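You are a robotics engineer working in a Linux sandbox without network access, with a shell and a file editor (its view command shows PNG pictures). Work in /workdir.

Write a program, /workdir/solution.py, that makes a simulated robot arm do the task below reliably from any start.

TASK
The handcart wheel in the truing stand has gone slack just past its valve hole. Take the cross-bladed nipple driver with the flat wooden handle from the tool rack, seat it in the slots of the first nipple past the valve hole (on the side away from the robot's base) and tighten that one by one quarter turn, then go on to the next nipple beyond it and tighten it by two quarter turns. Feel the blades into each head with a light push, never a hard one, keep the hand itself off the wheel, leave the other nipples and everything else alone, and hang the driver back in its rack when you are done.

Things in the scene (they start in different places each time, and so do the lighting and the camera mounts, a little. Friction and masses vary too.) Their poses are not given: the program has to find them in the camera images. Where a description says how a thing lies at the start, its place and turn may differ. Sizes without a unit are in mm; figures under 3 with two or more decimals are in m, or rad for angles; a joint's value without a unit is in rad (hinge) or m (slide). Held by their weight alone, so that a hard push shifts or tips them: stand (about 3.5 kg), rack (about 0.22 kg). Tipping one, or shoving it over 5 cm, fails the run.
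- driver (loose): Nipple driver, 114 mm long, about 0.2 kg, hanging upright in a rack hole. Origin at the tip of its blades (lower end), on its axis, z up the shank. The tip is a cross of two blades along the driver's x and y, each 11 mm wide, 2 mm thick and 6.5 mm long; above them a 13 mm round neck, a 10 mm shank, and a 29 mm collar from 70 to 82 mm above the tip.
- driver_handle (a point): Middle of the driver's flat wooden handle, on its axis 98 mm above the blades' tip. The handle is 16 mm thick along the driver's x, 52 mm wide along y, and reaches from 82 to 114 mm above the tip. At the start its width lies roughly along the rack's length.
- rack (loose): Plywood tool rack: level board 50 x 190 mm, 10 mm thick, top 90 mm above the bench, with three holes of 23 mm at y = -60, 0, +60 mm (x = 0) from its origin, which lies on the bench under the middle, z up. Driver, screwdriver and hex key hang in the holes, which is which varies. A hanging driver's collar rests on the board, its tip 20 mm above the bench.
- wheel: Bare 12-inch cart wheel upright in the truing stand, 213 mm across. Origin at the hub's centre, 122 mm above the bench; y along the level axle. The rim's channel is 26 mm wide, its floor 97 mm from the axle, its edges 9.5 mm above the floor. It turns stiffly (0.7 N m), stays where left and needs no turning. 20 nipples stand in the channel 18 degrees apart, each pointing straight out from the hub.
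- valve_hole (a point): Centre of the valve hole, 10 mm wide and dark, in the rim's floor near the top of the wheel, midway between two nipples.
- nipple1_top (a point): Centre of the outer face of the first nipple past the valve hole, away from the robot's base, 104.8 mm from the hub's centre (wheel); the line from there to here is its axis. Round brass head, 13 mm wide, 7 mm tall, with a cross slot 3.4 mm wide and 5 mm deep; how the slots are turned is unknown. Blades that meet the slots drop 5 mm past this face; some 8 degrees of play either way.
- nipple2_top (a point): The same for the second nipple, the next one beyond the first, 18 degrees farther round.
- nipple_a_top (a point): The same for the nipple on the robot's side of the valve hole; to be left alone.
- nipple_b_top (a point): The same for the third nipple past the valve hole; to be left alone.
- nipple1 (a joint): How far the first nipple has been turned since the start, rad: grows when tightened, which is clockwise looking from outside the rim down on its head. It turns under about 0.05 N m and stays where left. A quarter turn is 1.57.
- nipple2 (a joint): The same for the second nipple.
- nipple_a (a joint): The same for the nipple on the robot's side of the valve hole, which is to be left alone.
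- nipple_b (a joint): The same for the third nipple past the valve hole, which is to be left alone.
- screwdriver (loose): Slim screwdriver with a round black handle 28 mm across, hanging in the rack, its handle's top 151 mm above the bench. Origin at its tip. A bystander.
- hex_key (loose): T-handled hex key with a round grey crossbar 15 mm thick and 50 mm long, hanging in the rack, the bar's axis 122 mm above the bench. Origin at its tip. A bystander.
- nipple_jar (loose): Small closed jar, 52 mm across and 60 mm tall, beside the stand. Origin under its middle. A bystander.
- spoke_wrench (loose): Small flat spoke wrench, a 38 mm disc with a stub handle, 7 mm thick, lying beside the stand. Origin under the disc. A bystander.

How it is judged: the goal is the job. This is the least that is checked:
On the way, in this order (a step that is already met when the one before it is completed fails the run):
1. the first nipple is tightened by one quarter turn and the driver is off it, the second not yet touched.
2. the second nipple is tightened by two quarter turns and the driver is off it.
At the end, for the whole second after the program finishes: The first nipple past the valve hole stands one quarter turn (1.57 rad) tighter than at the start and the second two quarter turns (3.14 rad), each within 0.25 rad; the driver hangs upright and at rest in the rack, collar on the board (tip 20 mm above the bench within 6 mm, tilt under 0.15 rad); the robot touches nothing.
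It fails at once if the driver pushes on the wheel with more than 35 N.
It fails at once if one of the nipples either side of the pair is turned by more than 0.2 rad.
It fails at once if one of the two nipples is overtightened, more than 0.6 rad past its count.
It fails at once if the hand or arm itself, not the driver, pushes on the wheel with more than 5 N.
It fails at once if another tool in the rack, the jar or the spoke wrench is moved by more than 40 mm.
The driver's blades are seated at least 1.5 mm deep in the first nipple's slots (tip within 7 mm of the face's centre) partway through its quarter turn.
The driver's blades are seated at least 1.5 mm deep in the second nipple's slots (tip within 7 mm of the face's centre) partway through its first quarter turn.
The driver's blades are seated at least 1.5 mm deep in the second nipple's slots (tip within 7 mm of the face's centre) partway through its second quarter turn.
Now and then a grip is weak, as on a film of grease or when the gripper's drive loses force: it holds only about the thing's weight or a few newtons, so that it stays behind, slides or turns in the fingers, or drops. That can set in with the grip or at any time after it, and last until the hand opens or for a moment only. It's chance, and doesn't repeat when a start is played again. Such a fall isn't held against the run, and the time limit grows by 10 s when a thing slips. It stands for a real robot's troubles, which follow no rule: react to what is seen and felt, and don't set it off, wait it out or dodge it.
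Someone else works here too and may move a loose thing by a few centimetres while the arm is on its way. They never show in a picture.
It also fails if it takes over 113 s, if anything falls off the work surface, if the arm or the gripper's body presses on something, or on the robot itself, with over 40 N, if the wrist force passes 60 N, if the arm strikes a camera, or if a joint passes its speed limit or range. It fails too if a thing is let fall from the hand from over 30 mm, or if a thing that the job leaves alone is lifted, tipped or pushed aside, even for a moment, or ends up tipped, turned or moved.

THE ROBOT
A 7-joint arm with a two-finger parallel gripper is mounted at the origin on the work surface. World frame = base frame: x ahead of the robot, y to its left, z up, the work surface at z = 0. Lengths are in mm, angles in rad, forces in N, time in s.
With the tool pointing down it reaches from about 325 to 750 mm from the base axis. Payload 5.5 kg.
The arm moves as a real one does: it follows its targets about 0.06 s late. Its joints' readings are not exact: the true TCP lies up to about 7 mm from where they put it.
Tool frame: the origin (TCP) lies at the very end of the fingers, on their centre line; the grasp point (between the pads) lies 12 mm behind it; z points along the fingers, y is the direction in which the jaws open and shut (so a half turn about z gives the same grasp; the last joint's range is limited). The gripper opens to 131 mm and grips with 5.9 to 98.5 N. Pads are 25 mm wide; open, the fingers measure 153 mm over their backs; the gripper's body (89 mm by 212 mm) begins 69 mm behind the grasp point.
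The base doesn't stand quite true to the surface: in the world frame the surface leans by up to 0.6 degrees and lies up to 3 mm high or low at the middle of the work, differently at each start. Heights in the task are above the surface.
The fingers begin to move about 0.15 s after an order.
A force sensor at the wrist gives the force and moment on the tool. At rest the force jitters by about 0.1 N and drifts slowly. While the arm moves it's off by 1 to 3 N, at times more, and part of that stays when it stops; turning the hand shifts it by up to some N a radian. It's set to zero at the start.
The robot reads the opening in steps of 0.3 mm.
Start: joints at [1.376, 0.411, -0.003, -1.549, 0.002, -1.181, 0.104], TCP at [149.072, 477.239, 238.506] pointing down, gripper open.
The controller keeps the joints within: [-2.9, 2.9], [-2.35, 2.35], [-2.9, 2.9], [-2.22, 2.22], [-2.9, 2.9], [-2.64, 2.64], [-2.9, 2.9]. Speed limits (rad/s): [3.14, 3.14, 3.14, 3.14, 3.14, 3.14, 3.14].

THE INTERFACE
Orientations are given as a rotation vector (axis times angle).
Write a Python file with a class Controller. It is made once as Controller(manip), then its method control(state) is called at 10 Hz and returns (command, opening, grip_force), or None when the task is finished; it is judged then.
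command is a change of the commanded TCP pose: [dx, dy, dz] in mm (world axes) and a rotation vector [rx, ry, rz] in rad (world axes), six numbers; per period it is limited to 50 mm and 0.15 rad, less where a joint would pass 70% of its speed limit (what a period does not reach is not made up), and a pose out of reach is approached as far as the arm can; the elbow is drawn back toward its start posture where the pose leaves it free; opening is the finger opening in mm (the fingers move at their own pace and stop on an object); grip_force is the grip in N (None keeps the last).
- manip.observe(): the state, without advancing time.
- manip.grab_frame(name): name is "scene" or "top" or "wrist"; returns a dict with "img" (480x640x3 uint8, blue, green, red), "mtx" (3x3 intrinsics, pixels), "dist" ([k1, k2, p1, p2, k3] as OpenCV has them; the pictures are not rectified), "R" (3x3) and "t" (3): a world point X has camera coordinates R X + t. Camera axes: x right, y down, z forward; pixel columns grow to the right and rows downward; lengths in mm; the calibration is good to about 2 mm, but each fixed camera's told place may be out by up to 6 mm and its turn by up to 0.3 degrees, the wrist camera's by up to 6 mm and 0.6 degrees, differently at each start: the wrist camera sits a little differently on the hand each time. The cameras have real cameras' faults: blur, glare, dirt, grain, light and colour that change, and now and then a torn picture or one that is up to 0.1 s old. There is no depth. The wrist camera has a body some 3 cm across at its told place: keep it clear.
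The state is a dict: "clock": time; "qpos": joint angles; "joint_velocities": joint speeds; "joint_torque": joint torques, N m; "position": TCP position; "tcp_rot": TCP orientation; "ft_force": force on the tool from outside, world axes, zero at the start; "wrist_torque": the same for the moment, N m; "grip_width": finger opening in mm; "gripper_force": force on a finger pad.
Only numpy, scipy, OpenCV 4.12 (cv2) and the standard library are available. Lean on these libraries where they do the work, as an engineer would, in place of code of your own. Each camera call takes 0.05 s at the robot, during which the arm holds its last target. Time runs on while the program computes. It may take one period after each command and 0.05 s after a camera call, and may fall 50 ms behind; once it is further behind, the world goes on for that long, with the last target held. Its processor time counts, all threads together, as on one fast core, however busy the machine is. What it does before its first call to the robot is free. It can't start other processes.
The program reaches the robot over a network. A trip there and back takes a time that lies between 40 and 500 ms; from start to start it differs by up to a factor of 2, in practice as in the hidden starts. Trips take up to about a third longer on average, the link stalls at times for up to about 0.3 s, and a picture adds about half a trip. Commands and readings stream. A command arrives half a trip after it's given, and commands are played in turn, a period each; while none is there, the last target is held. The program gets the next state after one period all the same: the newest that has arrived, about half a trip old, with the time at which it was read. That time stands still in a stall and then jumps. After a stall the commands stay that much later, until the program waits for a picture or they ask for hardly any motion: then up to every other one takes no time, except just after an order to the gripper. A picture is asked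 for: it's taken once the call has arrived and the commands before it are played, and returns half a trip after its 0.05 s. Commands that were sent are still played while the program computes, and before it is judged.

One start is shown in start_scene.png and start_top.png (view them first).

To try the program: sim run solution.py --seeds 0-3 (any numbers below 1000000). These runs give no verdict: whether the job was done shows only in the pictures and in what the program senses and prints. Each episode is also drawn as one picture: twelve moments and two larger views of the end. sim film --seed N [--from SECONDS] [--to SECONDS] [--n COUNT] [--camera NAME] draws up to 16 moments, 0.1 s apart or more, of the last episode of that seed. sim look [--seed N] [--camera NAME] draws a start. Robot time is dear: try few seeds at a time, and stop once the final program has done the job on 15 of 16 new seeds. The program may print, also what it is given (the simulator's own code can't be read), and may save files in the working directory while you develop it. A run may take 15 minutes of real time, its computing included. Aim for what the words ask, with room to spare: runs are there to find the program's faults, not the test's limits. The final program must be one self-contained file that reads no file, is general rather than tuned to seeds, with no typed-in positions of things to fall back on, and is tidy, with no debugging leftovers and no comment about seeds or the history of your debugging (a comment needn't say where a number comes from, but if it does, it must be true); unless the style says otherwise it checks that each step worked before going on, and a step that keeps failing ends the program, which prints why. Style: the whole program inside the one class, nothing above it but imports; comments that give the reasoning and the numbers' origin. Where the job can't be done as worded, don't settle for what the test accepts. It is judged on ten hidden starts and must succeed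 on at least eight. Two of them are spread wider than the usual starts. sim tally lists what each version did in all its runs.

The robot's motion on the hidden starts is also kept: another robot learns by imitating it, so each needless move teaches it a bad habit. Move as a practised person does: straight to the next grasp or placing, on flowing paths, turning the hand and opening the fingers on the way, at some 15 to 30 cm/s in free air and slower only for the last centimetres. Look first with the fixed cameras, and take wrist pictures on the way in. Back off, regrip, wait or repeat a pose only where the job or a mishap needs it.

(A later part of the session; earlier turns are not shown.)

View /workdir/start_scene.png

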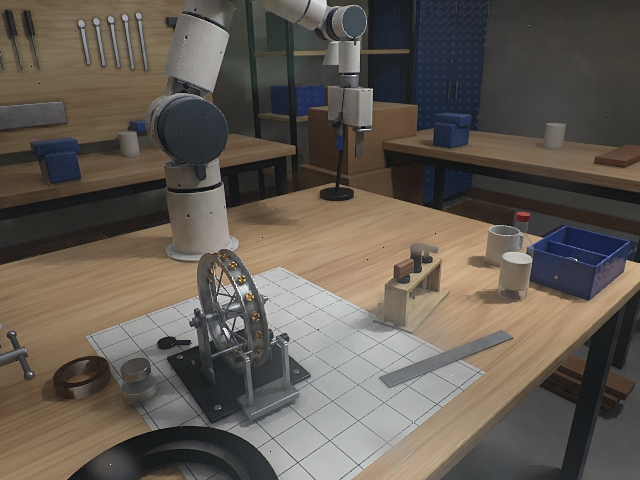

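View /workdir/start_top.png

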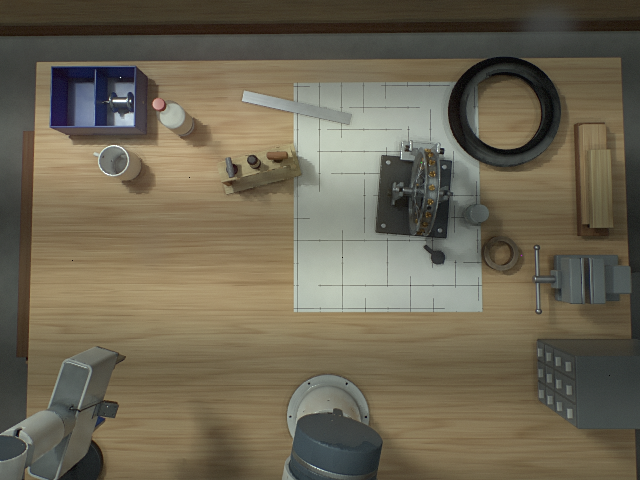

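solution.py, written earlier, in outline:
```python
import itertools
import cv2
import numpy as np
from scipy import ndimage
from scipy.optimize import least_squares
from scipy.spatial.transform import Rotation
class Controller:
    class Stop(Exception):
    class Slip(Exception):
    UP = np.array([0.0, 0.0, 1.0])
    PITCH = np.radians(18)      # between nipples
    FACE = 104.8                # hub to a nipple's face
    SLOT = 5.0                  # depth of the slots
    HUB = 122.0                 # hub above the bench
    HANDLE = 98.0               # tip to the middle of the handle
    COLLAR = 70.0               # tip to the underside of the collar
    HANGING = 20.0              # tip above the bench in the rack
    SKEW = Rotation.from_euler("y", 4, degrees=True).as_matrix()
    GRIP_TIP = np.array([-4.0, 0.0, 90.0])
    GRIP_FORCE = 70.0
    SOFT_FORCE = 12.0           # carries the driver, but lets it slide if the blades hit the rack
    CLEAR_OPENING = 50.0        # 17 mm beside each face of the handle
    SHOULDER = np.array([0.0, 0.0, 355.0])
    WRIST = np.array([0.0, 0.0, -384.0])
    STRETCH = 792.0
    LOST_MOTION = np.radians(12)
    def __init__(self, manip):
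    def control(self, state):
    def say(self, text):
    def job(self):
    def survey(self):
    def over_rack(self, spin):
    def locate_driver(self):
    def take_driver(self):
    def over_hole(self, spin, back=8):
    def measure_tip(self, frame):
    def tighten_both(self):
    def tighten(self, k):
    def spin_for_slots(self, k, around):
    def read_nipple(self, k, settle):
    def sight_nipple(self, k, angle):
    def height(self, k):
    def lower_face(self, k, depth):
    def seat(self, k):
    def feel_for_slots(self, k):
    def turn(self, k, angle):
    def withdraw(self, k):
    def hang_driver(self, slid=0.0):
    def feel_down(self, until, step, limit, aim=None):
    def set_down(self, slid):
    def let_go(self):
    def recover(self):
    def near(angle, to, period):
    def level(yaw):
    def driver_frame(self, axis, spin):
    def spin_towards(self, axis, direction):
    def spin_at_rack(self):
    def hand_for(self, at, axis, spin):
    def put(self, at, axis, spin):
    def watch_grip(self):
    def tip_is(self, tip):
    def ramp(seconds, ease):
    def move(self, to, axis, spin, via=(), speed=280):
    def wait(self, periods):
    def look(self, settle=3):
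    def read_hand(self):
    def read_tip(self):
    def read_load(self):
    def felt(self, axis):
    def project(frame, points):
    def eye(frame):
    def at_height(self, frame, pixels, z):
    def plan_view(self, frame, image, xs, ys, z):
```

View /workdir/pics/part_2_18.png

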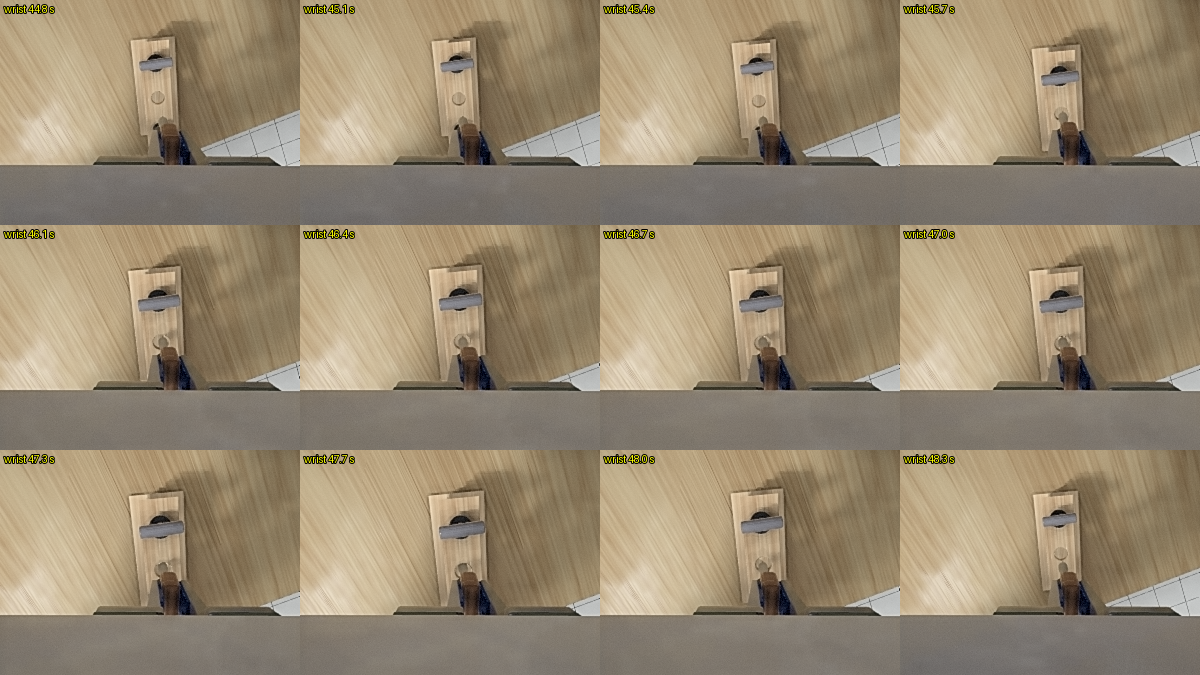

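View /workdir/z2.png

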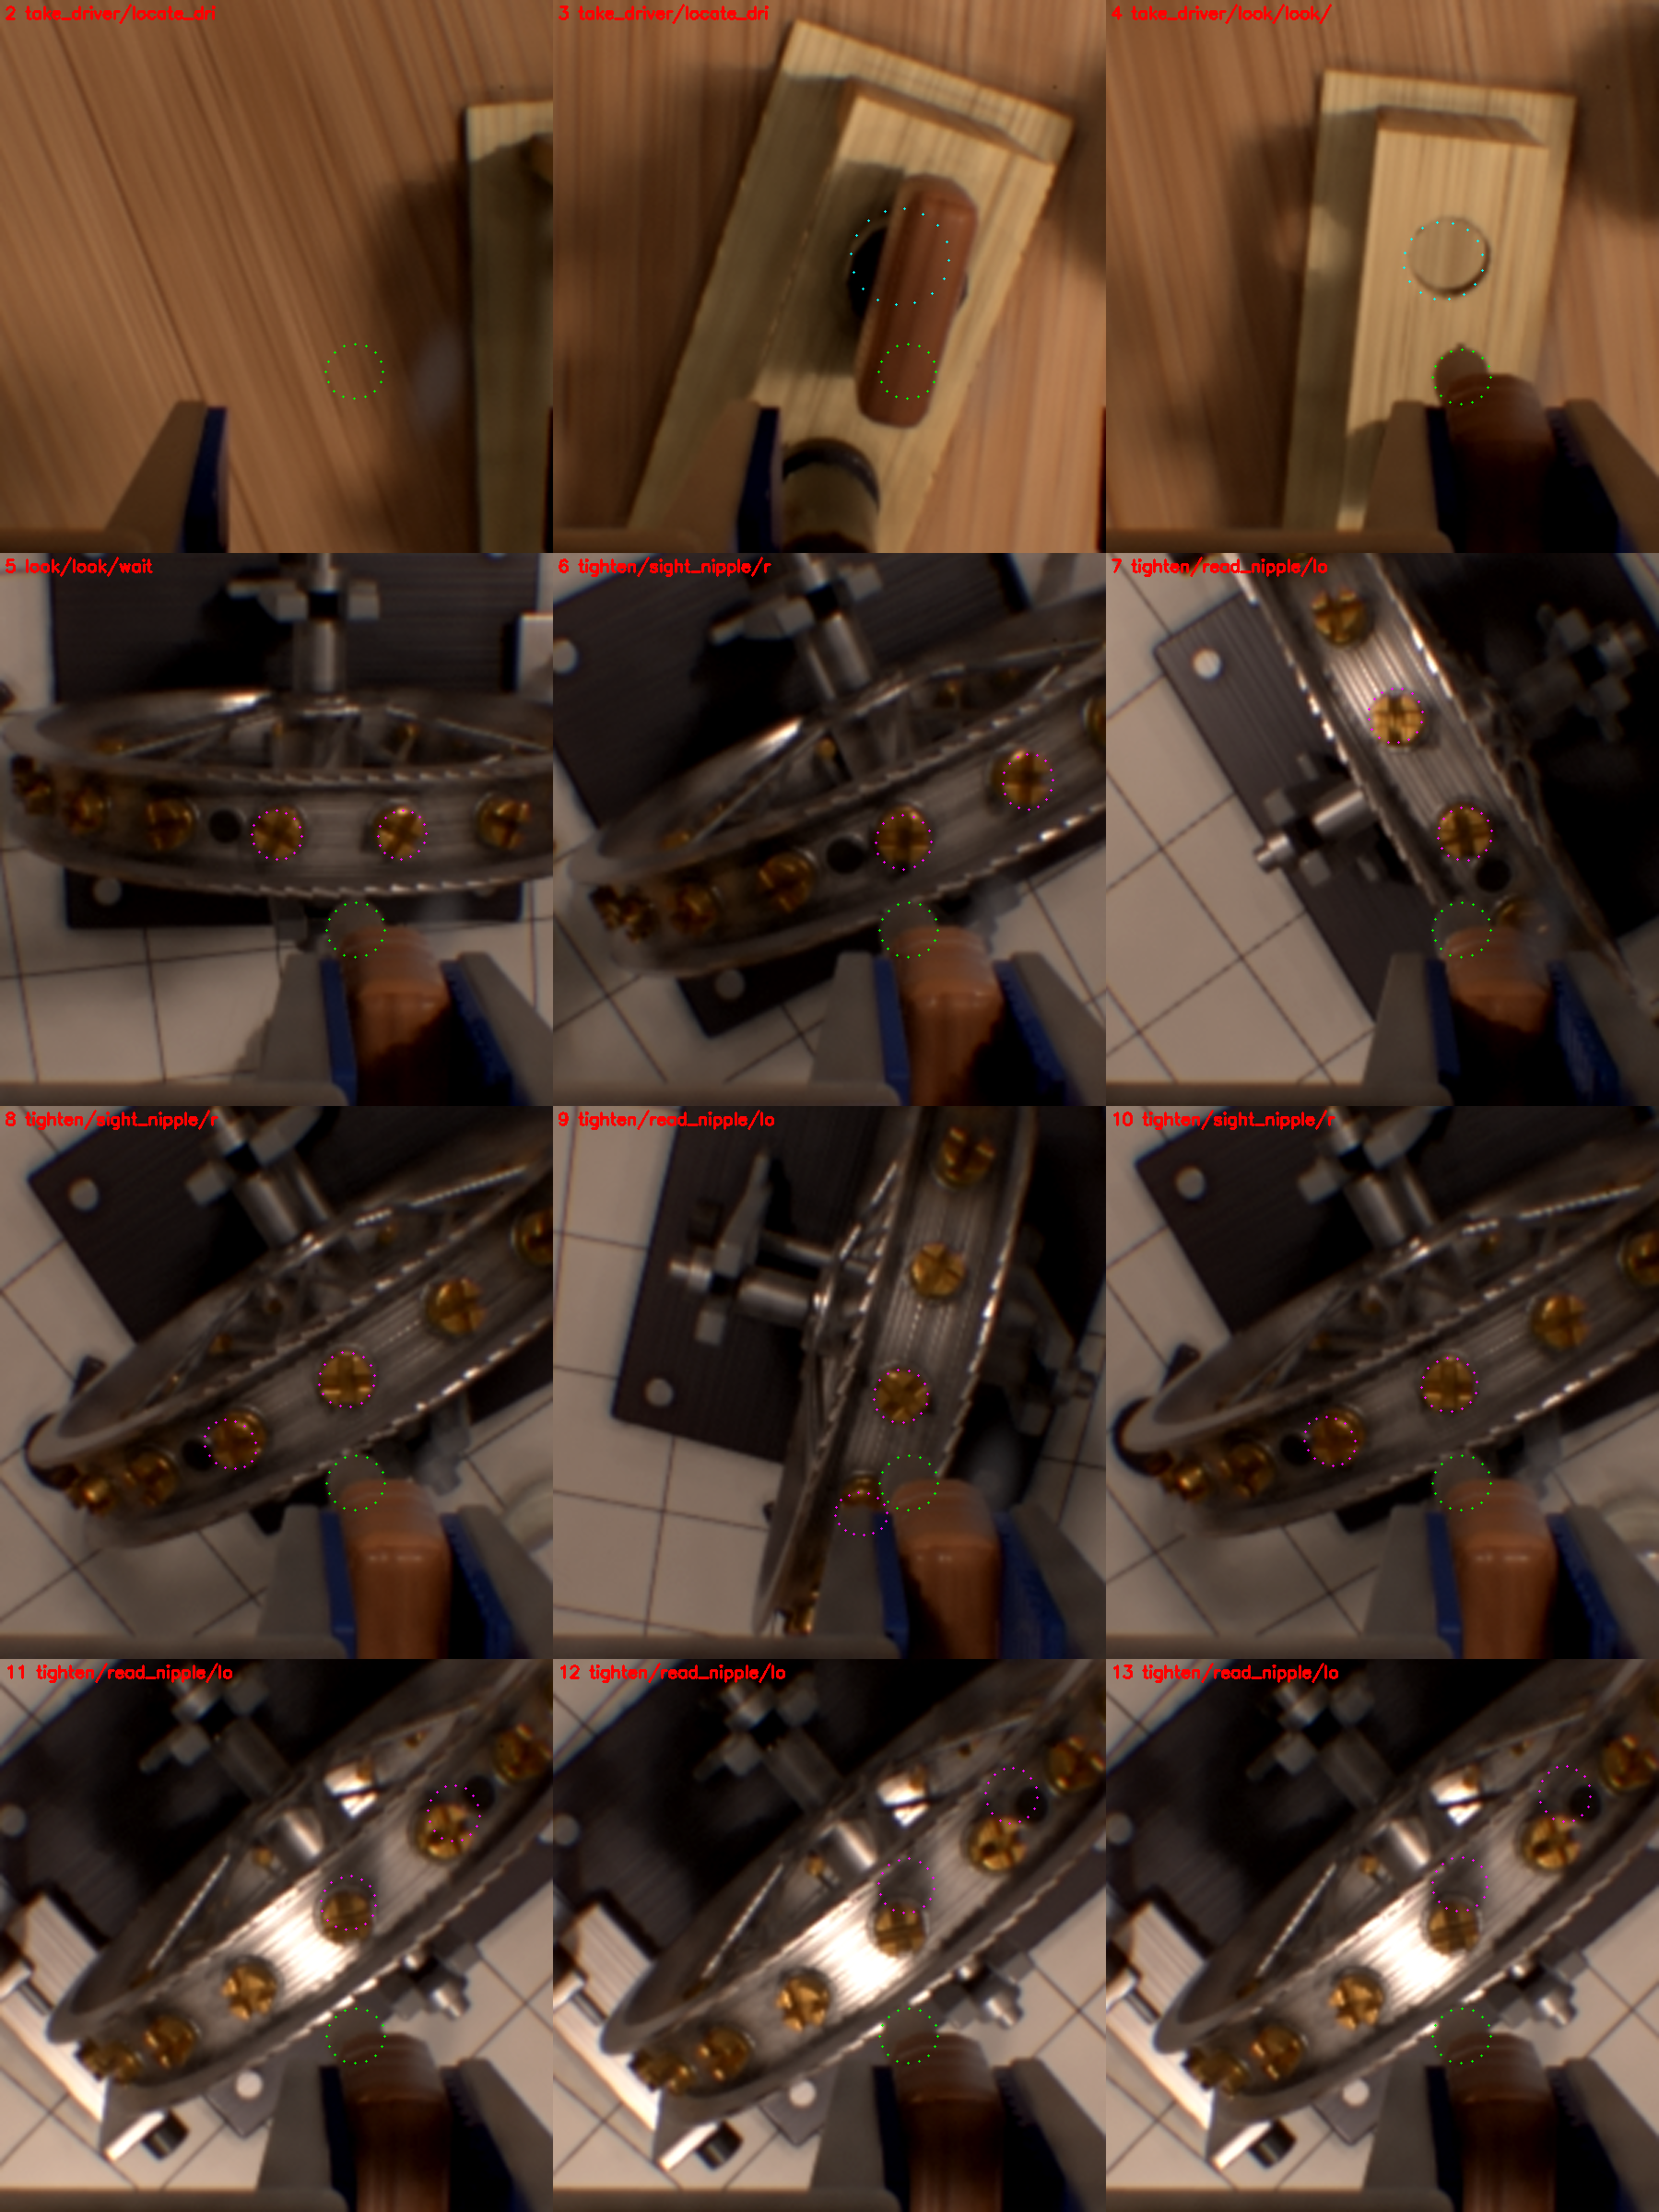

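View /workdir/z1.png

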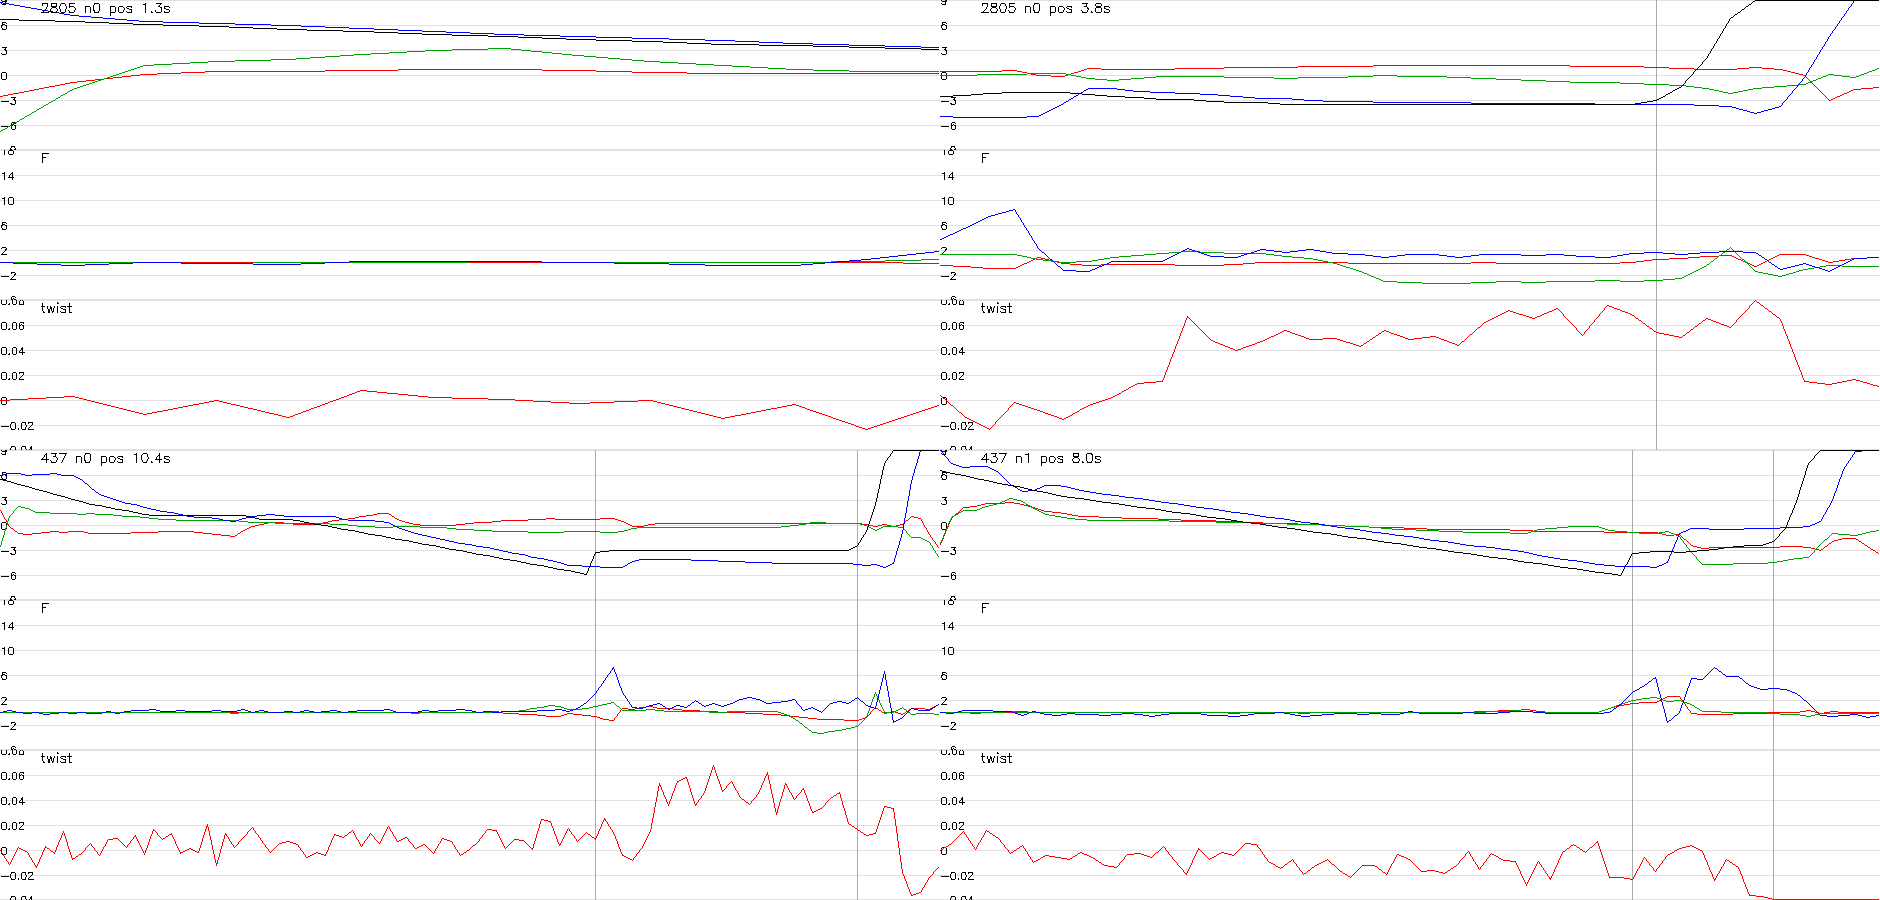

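```bash
cd /workdir && cat > tj.py <<'E'
import pickle,sys,numpy as np
from scipy.spatial.transform import Rotation as Ro
from solution import Controller as C
np.set_printoptions(precision=1,suppress=True,linewidth=220,floatmode='fixed',sign=' ')
c=C(None)
log,pics=pickle.load(open('d/r_%s.pkl'%sys.argv[1],'rb'))
L=[l for l in log if float(sys.argv[2])<=l['clock']<=float(sys.argv[3])]
k=int(sys.argv[4]); w=L[-1]['wheel']; N=c.nipple_frame(k,w); o=c.on_wheel(k,wheel=w); q0=L[0]['qpos']; print(q0.round(2).tolist())
for l in L:
    r=Ro.from_rotvec(l['tcp_rot']).as_matrix(); c.state,c.zero,c.tip=l,l['zero'],l['tip']; f=c.felt(N[:,2])
    print('%.1f'%l['clock'],l['tag'][-8:],N.T@(l['tcp']+l['hand']@l['tip']-o),N.T@(l['position']+r@l['tip']-o),np.r_[(N.T@f[1])[:2],f[0]],'%.3f'%f[2],1000*(l['qpos']-q0))
E
python3 tj.py 437 32.2 34.4 1; python3 tj.py 2805 30.6 32.9 1; python3 tj.py 2805 40.4 47 1
```

```bash
cd /workdir && cat kin.py
```

```text
[0.02, 0.75, 0.28, -0.87, -0.23, -1.96, -0.63]
32.3 ten/seat [-1.9 -1.0 -4.7] [-0.8 -0.6 -3.7] [ 0.1  0.1 -0.1] -0.009 [ 0.0  0.0  0.0  0.0  0.0  0.0  0.0]
32.4 ten/seat [-2.0 -1.1 -4.9] [-0.8 -0.5 -3.8] [-0.1 -0.0 -0.2] -0.024 [-0.1 -0.3 -0.0 -1.0  0.3  0.7  0.0]
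32.5 ten/seat [-2.0 -1.2 -5.1] [-0.8 -0.3 -4.1] [-0.0 -0.0 -0.1] -0.002 [-0.2 -0.7 -0.0 -2.3  0.8  1.6  0.0]
32.6 ten/seat [-2.1 -1.4 -5.3] [-0.8 -0.2 -4.3] [-0.0 -0.1 -0.1] 0.004 [-0.4 -1.1 -0.0 -3.4  1.2  2.6  0.0]
32.7 ten/seat [-2.2 -1.5 -5.5] [-0.8 -0.1 -4.5] [ 0.0 -0.1 -0.1] -0.002 [-0.5 -1.3 -0.0 -4.4  1.4  3.3 -0.0]
32.8 ten/seat [-2.3 -1.7 -5.7] [-0.8 -0.2 -4.7] [ 0.0  0.0 -0.1] 0.007 [-0.7 -1.6 -0.2 -5.5  1.7  4.2  0.0]
32.9 ten/seat [-2.0 -1.4 -5.9] [-0.9 -0.7 -4.9] [ 0.6  0.7  0.1] -0.022 [-1.0 -2.0 -1.6 -6.6  2.1  5.5  0.0]
33.0 ten/seat [-1.9 -1.3 -6.1] [-0.9 -0.8 -5.0] [ 1.1  1.3  1.3] -0.022 [-1.0 -2.4 -2.3 -7.4  2.5  6.4  0.0]
33.0 ten/turn [-1.9 -1.3 -3.5] [-0.9 -0.9 -5.0] [ 1.4  2.0  3.1] -0.023 [-1.1 -2.9 -2.7 -8.1  2.7  7.1  0.1]
33.1 ten/turn [-1.9 -1.2 -3.3] [-0.9 -1.0 -5.0] [ 1.5  2.3  4.3] -0.006 [-1.1 -3.0 -2.9 -8.4  2.8  7.5  0.1]
33.3 ten/turn [-1.8 -1.1 -3.2] [-0.9 -1.0 -5.1] [ 1.6  2.4  5.6] -0.017 [-1.1 -3.1 -2.9 -8.8  2.7  7.8  0.1]
33.4 ten/turn [-1.7 -1.1 -3.2] [-1.3 -0.8 -4.5] [ 2.5  1.7 -1.6] -0.004 [-1.1 -2.4 -2.7 -5.6  3.0  4.7  6.4]
33.5 ten/turn [-1.7 -1.0 -3.4] [-1.1 -1.3 -1.0] [ 2.5  1.9 -0.0] 0.002 [-0.9 -2.0 -3.8  6.0  2.9 -2.4 31.7]
33.6 ten/turn [-1.7 -1.0 -3.2] [-2.5 -3.3 -0.4] [-0.2  1.3  5.4] 0.004 [ -1.2   4.2 -11.0  18.3   4.9 -10.7  78.8]
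33.7 ten/turn [-1.7 -1.0 -3.1] [-2.8 -4.7 -0.4] [-0.3  0.1  5.3] -0.001 [ -0.4  12.5 -21.0  32.4   9.6 -17.2 138.9]
33.8 ten/turn [-1.7 -1.0 -2.9] [-2.7 -4.7 -0.5] [-0.3  0.2  7.1] -0.025 [  1.6  20.5 -30.3  45.9  15.4 -23.2 202.1]
33.9 ten/turn [-1.7 -1.0 -2.8] [-2.7 -4.7 -0.5] [-0.3 -0.0  5.8] -0.008 [  3.2  28.5 -39.7  59.8  21.8 -29.6 270.9]
34.0 ten/turn [-1.7 -1.0 -2.6] [-2.7 -4.6 -0.5] [-0.2  0.1  5.8] -0.014 [  3.9  34.8 -47.1  71.1  27.3 -34.9 329.3]
34.0 ten/turn [-1.7 -1.0 -2.5] [-2.7 -4.6 -0.5] [-0.2 -0.0  4.3] -0.036 [  4.3  40.1 -53.6  80.7  32.3 -39.3 382.5]
34.2 ten/turn [-1.8 -1.0 -2.5] [-2.7 -4.6 -0.4] [-0.2 -0.1  3.7] -0.037 [  4.4  47.3 -62.9  93.9  39.9 -45.3 462.5]
34.2 raw/move [-1.8 -1.0 -2.0] [-2.6 -4.5 -0.4] [-0.1 -0.2  3.8] -0.044 [  4.4  51.7 -68.9 101.9  44.9 -48.8 516.0]
34.4 raw/move [-1.8 -1.0 -0.4] [-2.6 -4.3 -0.3] [-0.0 -0.3  3.7] -0.051 [  4.4  56.6 -76.5 111.2  51.5 -52.8 585.6]
[-0.34, 0.84, 0.66, -0.57, -0.53, -1.99, -0.99]
30.6 ten/seat [-0.5  0.6 -3.8] [-0.1 -0.1 -3.7] [ 0.0 -0.0  0.1] -0.004 [ 0.0  0.0  0.0  0.0  0.0  0.0  0.0]
30.7 ten/seat [-0.5  0.6 -4.0] [-0.1 -0.1 -4.0] [ 0.0 -0.0  0.2] -0.002 [ 0.4 -0.0 -1.8 -0.6  1.4  1.0 -0.4]
30.8 ten/seat [-0.5  0.6 -4.2] [-0.1 -0.1 -4.1] [ 0.1 -0.0  0.0] -0.031 [ 0.7 -0.1 -3.4 -1.1  2.5  1.8 -0.7]
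30.9 ten/seat [-0.5  0.6 -4.4] [-0.1 -0.1 -4.4] [ 0.0 -0.0 -0.0] -0.016 [ 1.2 -0.1 -5.4 -1.8  4.1  2.9 -1.0]
31.0 ten/seat [-0.5  0.6 -4.6] [-0.1 -0.1 -4.6] [ 0.1 -0.0  0.2] -0.012 [ 1.5 -0.1 -7.1 -2.3  5.3  3.8 -1.2]
31.1 ten/seat [-0.5  0.6 -4.8] [-0.1 -0.1 -4.8] [-0.0 -0.0  0.3] -0.015 [ 1.9 -0.1 -8.6 -2.8  6.5  4.6 -1.4]
31.2 ten/seat [-0.5  0.6 -5.0] [-0.1 -0.1 -4.9] [-0.0  0.0  0.7] -0.024 [  2.2  -0.1 -10.1  -3.2   7.5   5.3  -1.6]
31.3 ten/seat [-0.5  0.6 -5.2] [-0.1 -0.1 -5.0] [-0.2  0.2  2.3] 0.000 [  2.7  -0.3 -12.1  -3.7   9.0   6.3  -1.8]
31.4 ten/turn [-0.5  0.6 -2.6] [-0.1 -0.1 -5.0] [-0.2  0.4  3.6] -0.028 [  3.2  -0.5 -13.9  -4.1  10.3   7.2  -2.0]
31.5 ten/turn [-0.5  0.7 -2.4] [-0.1 -0.1 -5.1] [-0.4  0.6  5.4] -0.007 [  3.6  -0.7 -15.5  -4.4  11.4   8.0  -2.2]
31.6 ten/turn [-0.5  0.7 -2.3] [-0.0 -0.1 -5.1] [-0.5  0.9  7.5] -0.014 [  4.0  -0.8 -17.2  -4.8  12.7   8.9  -2.4]
31.7 ten/turn [-0.5  0.7 -2.1] [-0.0 -0.1 -5.1] [-0.5  0.9  8.0] -0.024 [  4.4  -0.9 -18.3  -5.0  13.3   9.3  -2.4]
31.8 ten/turn [-0.5  0.7 -2.3] [-1.2 -0.6 -1.7] [-0.2  0.2  1.1] -0.010 [  7.5   1.2 -16.3  10.9   7.8  -3.4   8.2]
31.9 ten/turn [-0.5  0.7 -2.5] [-0.2 -1.3  0.7] [ 0.1  0.0  1.0] -0.014 [ 10.9   7.2 -12.2  32.1  -1.1 -14.9  42.4]
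32.0 ten/turn [-0.5  0.7 -2.7] [-0.0  0.1 -1.0] [-0.6 -0.9  0.2] 0.010 [ 15.1  16.6 -11.8  48.3  -3.3 -23.1 101.7]
32.1 ten/turn [-0.6  0.6 -2.9] [ 0.3 -0.1 -0.9] [-1.3 -1.5 -0.0] -0.008 [ 18.1  18.9 -16.3  53.9  -2.8 -23.8 166.8]
32.2 ten/turn [-0.6  0.6 -3.1] [ 0.4  0.3 -0.4] [ 0.3  0.1  1.7] 0.005 [ 20.4  19.8 -24.7  59.2   4.2 -23.3 227.4]
32.3 ten/turn [-0.6  0.6 -3.1] [ 0.1  0.2 -0.3] [ 0.1  0.0  2.6] 0.005 [ 22.3  21.2 -32.5  64.0  10.2 -23.4 288.1]
32.4 ten/turn [-0.5  0.6 -3.1] [-0.2  0.1 -0.3] [ 0.2  0.0  3.9] -0.009 [ 23.6  22.8 -40.4  68.8  16.7 -23.4 354.4]
32.5 ten/turn [-0.5  0.6 -3.0] [-0.4 -0.1 -0.3] [ 0.2  0.0  5.6] -0.005 [ 24.6  24.4 -48.2  73.9  23.6 -23.4 426.3]
32.6 ten/turn [-0.5  0.6 -2.8] [-0.6 -0.2 -0.3] [ 0.2 -0.0  6.0] -0.004 [ 25.1  25.8 -54.8  78.3  29.9 -23.4 492.7]
32.7 raw/move [-0.5  0.6 -2.3] [-0.8 -0.3 -0.3] [ 0.2 -0.0  7.4] 0.004 [ 25.2  27.0 -61.4  82.7  36.8 -23.4 564.8]
32.8 raw/move [-0.5  0.6 -0.6] [-0.8 -0.3 -0.3] [-0.2 -0.3  7.5] -0.017 [ 25.2  28.0 -66.5  86.1  42.4 -23.2 625.9]
[-0.35, 0.85, 0.68, -0.56, -0.55, -2.01, -0.95]
40.5 ten/seat [-1.2 -2.5 -1.5] [-0.8 -1.2 -3.1] [ 0.1  0.0  0.3] -0.005 [ 0.0  0.0  0.0  0.0  0.0  0.0  0.0]
40.6 ten/seat [-1.1 -2.6 -1.7] [-1.0 -1.3 -3.2] [ 0.2  0.2  0.0] -0.011 [ 0.0  0.0 -1.4 -0.0  1.3  0.1 -0.1]
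40.7 ten/seat [-1.1 -2.6 -1.9] [-0.6 -1.4 -3.3] [ 0.1  0.0  0.1] -0.007 [ 0.1  0.0 -2.6 -0.0  2.3  1.4 -0.1]
40.8 ten/seat [-1.2 -2.6 -2.1] [-0.3 -1.6 -3.5] [-0.1  0.1  0.3] -0.023 [-0.1 -0.0 -3.9 -0.7  3.2  2.9 -0.2]
40.9 ten/seat [-1.2 -2.7 -2.3] [-0.4 -1.5 -4.1] [ 0.1  0.0  0.0] -0.010 [ 0.1  0.1 -4.9 -2.6  4.1  4.3 -0.3]
41.0 ten/seat [-1.2 -2.7 -2.5] [-0.3 -1.4 -4.4] [ 0.0  0.1  0.5] -0.014 [ 0.5 -0.0 -6.2 -3.9  5.0  5.5 -0.5]
41.1 ten/seat [-1.3 -2.8 -2.7] [-0.3 -1.3 -4.9] [ 0.1  0.1  1.1] -0.012 [ 0.7  0.1 -7.7 -5.2  6.3  6.8 -0.6]
41.2 ten/turn [-1.3 -2.8 -0.1] [-0.3 -1.3 -5.0] [ 0.0  0.5  3.4] 0.004 [ 0.9 -0.2 -9.1 -6.1  7.4  7.8 -0.6]
41.3 ten/turn [-1.3 -2.8  0.1] [-0.3 -1.4 -5.1] [-0.1  0.8  5.7] 0.010 [  1.1  -0.4 -10.2  -6.6   8.3   8.5  -0.6]
41.4 ten/turn [-1.3 -2.7  0.2] [-0.2 -1.4 -5.2] [-0.2  1.6 10.4] -0.013 [  1.4  -0.8 -12.4  -7.6  10.0   9.9  -0.8]
41.5 ten/turn [-1.3 -2.7  0.4] [-0.2 -1.4 -5.2] [-0.2  1.7 11.2] -0.004 [  1.7  -0.8 -13.5  -7.7  10.8  10.4  -0.9]
41.6 ten/turn [-1.3 -2.7  0.4] [-1.0 -0.8 -4.1] [-0.1 -0.2 -0.4] 0.017 [  3.9   0.8 -13.5   0.2  10.2   4.2  10.0]
41.7 ten/turn [-1.3 -2.7  0.2] [-0.1 -0.3 -2.5] [-0.4 -0.7 -0.2] 0.014 [  5.9   1.0 -14.2   6.7   9.8   2.6  41.5]
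41.8 ten/turn [-1.3 -2.7 -0.0] [-0.2 -1.2 -2.3] [-0.7  0.6 -0.2] -0.006 [  9.5   2.8 -21.7  11.3  11.3   2.5  89.9]
41.9 ten/turn [-1.3 -2.7 -0.2] [-0.4 -1.0 -2.2] [ 0.1  0.5  0.0] 0.015 [ 14.1   5.3 -36.0  19.5  21.3   2.8 168.6]
42.0 ten/turn [-1.3 -2.7 -0.4] [-0.5 -1.1 -2.2] [ 0.9  0.4 -0.1] 0.051 [ 16.9   7.2 -45.5  25.3  28.1   3.1 227.4]
42.1 ten/turn [-1.2 -2.7 -0.6] [-0.6 -1.1 -2.3] [ 1.6  0.4  0.0] 0.042 [ 19.4   9.5 -55.9  31.9  35.9   3.3 297.4]
42.2 ten/turn [-1.2 -2.7 -0.8] [-0.6 -1.2 -2.3] [ 2.2  0.4  1.9] 0.056 [ 21.0  11.1 -63.2  36.7  41.8   3.5 351.3]
42.3 ten/turn [-1.1 -2.7 -1.0] [-0.7 -1.2 -2.4] [ 2.5  0.3  1.7] 0.025 [ 22.6  13.2 -72.2  42.5  49.4   3.7 421.6]
42.4 ten/turn [-1.0 -2.6 -1.2] [-0.6 -1.3 -2.6] [ 2.4  0.2  1.7] 0.063 [ 23.5  14.8 -78.6  46.6  55.3   4.2 475.7]
42.5 ten/turn [-1.0 -2.7 -1.4] [-0.6 -1.3 -2.8] [ 2.4  0.0  1.2] 0.037 [ 24.0  16.3 -84.7  50.5  61.0   4.6 530.0]
42.6 ten/turn [-0.9 -2.7 -1.4] [-0.5 -1.4 -3.1] [ 2.4 -0.1  1.4] 0.047 [ 24.3  18.5 -93.5  56.4  69.9   5.1 616.8]
42.7 ten/turn [-0.8 -2.7 -1.4] [-0.5 -1.5 -3.2] [ 2.3 -0.3  0.9] 0.047 [ 24.2  19.6 -97.5  59.3  74.2   5.2 660.3]
42.8 ten/turn [-0.8 -2.7 -1.4] [-0.4 -1.5 -3.5] [ 2.2 -1.1  2.1] 0.036 [  24.1   21.8 -105.3   65.1   82.8    5.3  752.8]
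42.9 ten/turn [-0.7 -2.8 -1.4] [-0.4 -1.4 -3.6] [ 2.1 -2.0  2.1] 0.034 [  24.0   23.1 -109.9   68.7   88.0    5.2  812.7]
43.0 ten/turn [-0.7 -2.9 -1.4] [-0.3 -1.3 -3.6] [ 1.8 -2.9  1.0] 0.043 [  23.9   24.0 -113.4   71.5   92.0    5.2  861.7]
43.1 ten/turn [-0.7 -3.0 -1.4] [-0.3 -1.2 -3.6] [ 1.2 -4.9  0.8] 0.049 [  23.7   25.5 -119.1   76.1   98.8    4.9  949.0]
43.2 ten/turn [-0.7 -3.2 -1.4] [-0.2 -1.1 -3.6] [ 0.6 -5.2  0.9] 0.034 [  22.7   26.4 -122.4   79.2  103.7    4.7 1009.1]
43.3 ten/turn [-0.7 -3.3 -1.4] [-0.1 -1.3 -3.6] [ 0.1 -5.0  1.4] 0.018 [  21.1   27.2 -125.0   81.9  108.3    4.5 1063.8]
43.4 ten/turn [-0.7 -3.4 -1.4] [ 0.0 -1.4 -3.6] [-0.8 -4.8  1.5] 0.035 [  18.9   28.2 -127.8   85.4  113.9    4.2 1134.9]
43.5 ten/turn [-0.8 -3.6 -1.4] [ 0.2 -1.5 -3.7] [-1.8 -4.6  0.9] 0.030 [  16.4   29.1 -130.1   88.6  119.4    3.9 1206.1]
43.6 ten/turn [-0.8 -3.7 -1.4] [ 0.2 -1.7 -3.7] [-1.9 -4.5  1.5] 0.029 [  14.1   30.0 -131.8   91.6  124.1    3.1 1271.9]
43.7 ten/turn [-0.9 -3.8 -1.4] [ 0.2 -1.8 -3.7] [-1.9 -4.3  0.9] 0.033 [  11.6   30.8 -133.0   94.5  128.5    2.1 1337.8]
43.8 ten/turn [-1.0 -3.9 -1.4] [ 0.2 -1.9 -3.7] [-1.9 -4.2  0.8] 0.033 [   8.8   31.7 -134.0   97.6  133.0    0.8 1409.4]
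43.9 ten/turn [-1.0 -4.0 -1.4] [ 0.1 -2.0 -3.7] [-1.8 -4.2  1.1] 0.021 [   6.8   32.3 -134.4   99.6  135.9   -0.2 1459.0]
44.0 ten/turn [-1.1 -4.1 -1.4] [ 0.1 -2.1 -3.8] [-1.8 -4.2  2.4] 0.029 [   3.9   33.2 -134.6  102.5  139.8   -1.7 1530.9]
44.1 ten/turn [-1.1 -4.2 -1.4] [ 0.0 -2.2 -3.8] [-1.6 -4.0  1.7] 0.017 [   1.5   33.9 -134.6  104.9  142.9   -3.0 1591.8]
44.2 ten/turn [-1.2 -4.3 -1.4] [-0.1 -2.3 -3.8] [-1.4 -3.6  1.5] 0.021 [  -1.6   34.7 -134.6  107.7  146.5   -4.8 1669.6]
44.3 ten/turn [-1.2 -4.3 -1.4] [-0.2 -2.5 -3.8] [-1.2 -2.9  0.6] 0.035 [  -4.1   35.5 -134.5  110.2  149.4   -6.4 1736.4]
44.4 ten/turn [-1.2 -4.4 -1.4] [-0.3 -2.7 -3.9] [-1.0 -2.0  0.1] 0.015 [  -6.5   36.3 -134.3  112.5  152.1   -8.0 1803.4]
44.5 ten/turn [-1.3 -4.4 -1.4] [-0.4 -3.0 -3.9] [-0.6 -1.0  0.5] 0.038 [  -8.8   37.1 -134.2  114.7  154.5   -9.7 1870.6]
44.6 ten/turn [-1.3 -4.3 -1.4] [-0.5 -3.2 -3.9] [-0.2  0.2  0.4] 0.014 [ -10.9   37.8 -134.0  116.8  156.7  -11.4 1937.9]
44.7 ten/turn [-1.3 -4.3 -1.4] [-0.6 -3.4 -3.9] [ 0.1  1.3 -0.2] 0.028 [ -12.8   38.4 -133.8  118.6  158.5  -12.9 1999.9]
44.8 ten/turn [-1.3 -4.2 -1.4] [-0.7 -3.5 -3.9] [ 0.0  1.0 -0.1] 0.004 [ -15.1   39.1 -131.7  120.7  159.3  -15.2 2073.2]
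44.9 ten/turn [-1.3 -4.1 -1.4] [-0.8 -3.5 -4.0] [ 0.0  0.9 -0.1] 0.022 [ -17.1   39.8 -129.4  122.6  159.6  -17.4 2141.1]
45.0 ten/turn [-1.3 -4.1 -1.4] [-0.8 -3.5 -4.0] [-0.0  0.8  0.3] 0.013 [ -18.4   40.2 -127.8  123.8  159.6  -18.9 2186.5]
45.1 ten/turn [-1.3 -4.1 -1.4] [-0.9 -3.5 -4.0] [-0.1  0.7  1.0] 0.005 [ -20.8   40.8 -124.8  125.5  159.6  -21.5 2277.7]
45.2 ten/turn [-1.3 -4.1 -1.4] [-0.9 -3.1 -4.2] [-0.9 -2.6  2.6] 0.014 [ -22.7   40.5 -125.0  124.6  163.3  -21.4 2346.5]
45.3 ten/turn [-1.4 -4.2 -1.3] [-0.8 -3.1 -5.6] [-2.4 -3.2 11.8] 0.025 [ -26.4   33.7 -139.0  105.2  181.5   -5.9 2415.9]
45.4 ten/turn [-1.4 -4.2 -1.1] [-0.9 -3.1 -5.5] [-2.0 -3.5 10.6] 0.020 [ -27.4   22.9 -158.5   82.1  201.8   12.6 2484.7]
45.5 ten/turn [-1.5 -4.3 -1.0] [-1.0 -3.1 -5.6] [-2.1 -3.8 11.6] 0.032 [ -27.9   13.8 -175.0   62.7  218.4   28.4 2547.2]
45.6 ten/turn [-1.5 -4.4 -0.8] [-1.2 -3.2 -5.6] [-2.2 -3.5 11.3] 0.004 [ -27.8    3.9 -194.1   41.7  236.8   46.2 2620.4]
45.7 ten/turn [-1.6 -4.5 -0.7] [-1.3 -3.3 -5.6] [-2.1 -2.5 10.7] 0.008 [ -27.7   -4.0 -209.6   25.4  251.6   60.3 2682.0]
45.8 ten/turn [-1.7 -4.4 -0.5] [-1.4 -3.6 -5.6] [-2.0 -0.7 11.6] 0.021 [ -27.5  -13.4 -228.6    6.1  269.6   77.5 2760.1]
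45.9 ten/turn [-1.7 -4.4 -0.4] [-1.5 -3.8 -5.6] [-1.9  0.8  9.3] 0.021 [ -27.2  -18.5 -239.2   -4.3  279.5   87.0 2804.6]
46.0 ten/turn [-1.8 -4.3 -0.2] [-1.7 -3.8 -5.6] [-1.9  0.8  8.8] 0.031 [ -24.4  -27.7 -259.1  -22.9  295.7  103.9 2887.9]
46.1 ten/turn [-1.8 -4.3 -0.1] [-1.8 -3.8 -5.5] [-1.8  0.8  9.1] 0.015 [ -21.3  -34.6 -274.8  -36.9  307.5  116.9 2954.6]
46.2 ten/turn [-1.8 -4.2  0.1] [-1.9 -3.8 -5.5] [-1.7  0.6  7.5] 0.013 [ -17.5  -41.0 -290.1  -50.1  318.5  129.4 3021.4]
46.3 raw/move [-1.8 -4.2  0.5] [-2.0 -3.7 -5.5] [-1.4  0.4  5.9] 0.013 [ -13.4  -47.1 -304.7  -62.3  328.3  141.0 3086.0]
46.4 raw/move [-1.8 -4.2  2.1] [-2.1 -3.6 -5.4] [-1.2  0.2  4.9] 0.006 [ -10.5  -51.3 -314.4  -70.8  334.5  148.9 3131.7]
46.5 raw/move [-1.8 -4.2  5.1] [-2.2 -3.6 -5.3] [-1.0 -0.0  3.5] 0.011 [  -8.5  -54.9 -320.4  -78.1  338.2  155.1 3168.4]
46.6 raw/move [-1.8 -4.2  9.5] [-2.3 -3.5 -5.2] [-0.3 -0.2 -0.7] 0.002 [  -8.7  -57.1 -320.6  -82.0  338.6  157.6 3181.6]
46.7 raw/move [-1.5 -3.7 15.1] [-2.3 -3.5 -4.1] [-0.4 -0.5 -0.8] 0.010 [  -8.7  -59.1 -320.4  -82.5  338.5  157.7 3184.7]
46.8 raw/move [ 0.3 -1.3 20.0] [-2.5 -3.0 -3.0] [ 0.9 -3.0 -1.5] -0.028 [  -9.4  -60.0 -314.6  -80.8  334.3  154.1 3186.5]
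46.9 raw/move [  3.5   3.1  20.8] [-2.7 -2.3  1.5] [-0.4 -0.5 -1.0] -0.024 [ -11.1  -60.1 -301.9  -66.7  325.9  139.4 3188.3]
47.0 raw/move [  6.0   6.7  20.5] [-2.0 -2.4  9.0] [-0.4 -0.6  1.0] -0.051 [ -12.6  -60.0 -286.6  -43.3  313.9  119.5 3190.3]
```

```text
import numpy as np
from scipy.spatial.transform import Rotation as Ro
AX=np.array([[0,0,1],[0,1,0],[0,0,1],[0,-1,0],[0,0,1],[0,-1,0],[0,0,1]],float)
L=np.array([[0,59.7,355.44],[0,59.7,218.15],[0,-48.86,218.14],[0,-48.86,174.7],[0,-37.09,174.7],[0,-37.09,192.11],[0,0,192.11]])
def fk(q):
    R=np.eye(3); p=np.zeros(3); os=[];zs=[]
    for j in range(7):
        os.append(p.copy()); zs.append(R@AX[j]); R=R@Ro.from_rotvec(AX[j]*q[j]).as_matrix(); p=p+R@L[j]
    zs=np.array(zs); J=np.r_[np.cross(zs,p-np.array(os)).T,zs.T]
    return p,R@np.diag([-1,-1,1.]),J
```

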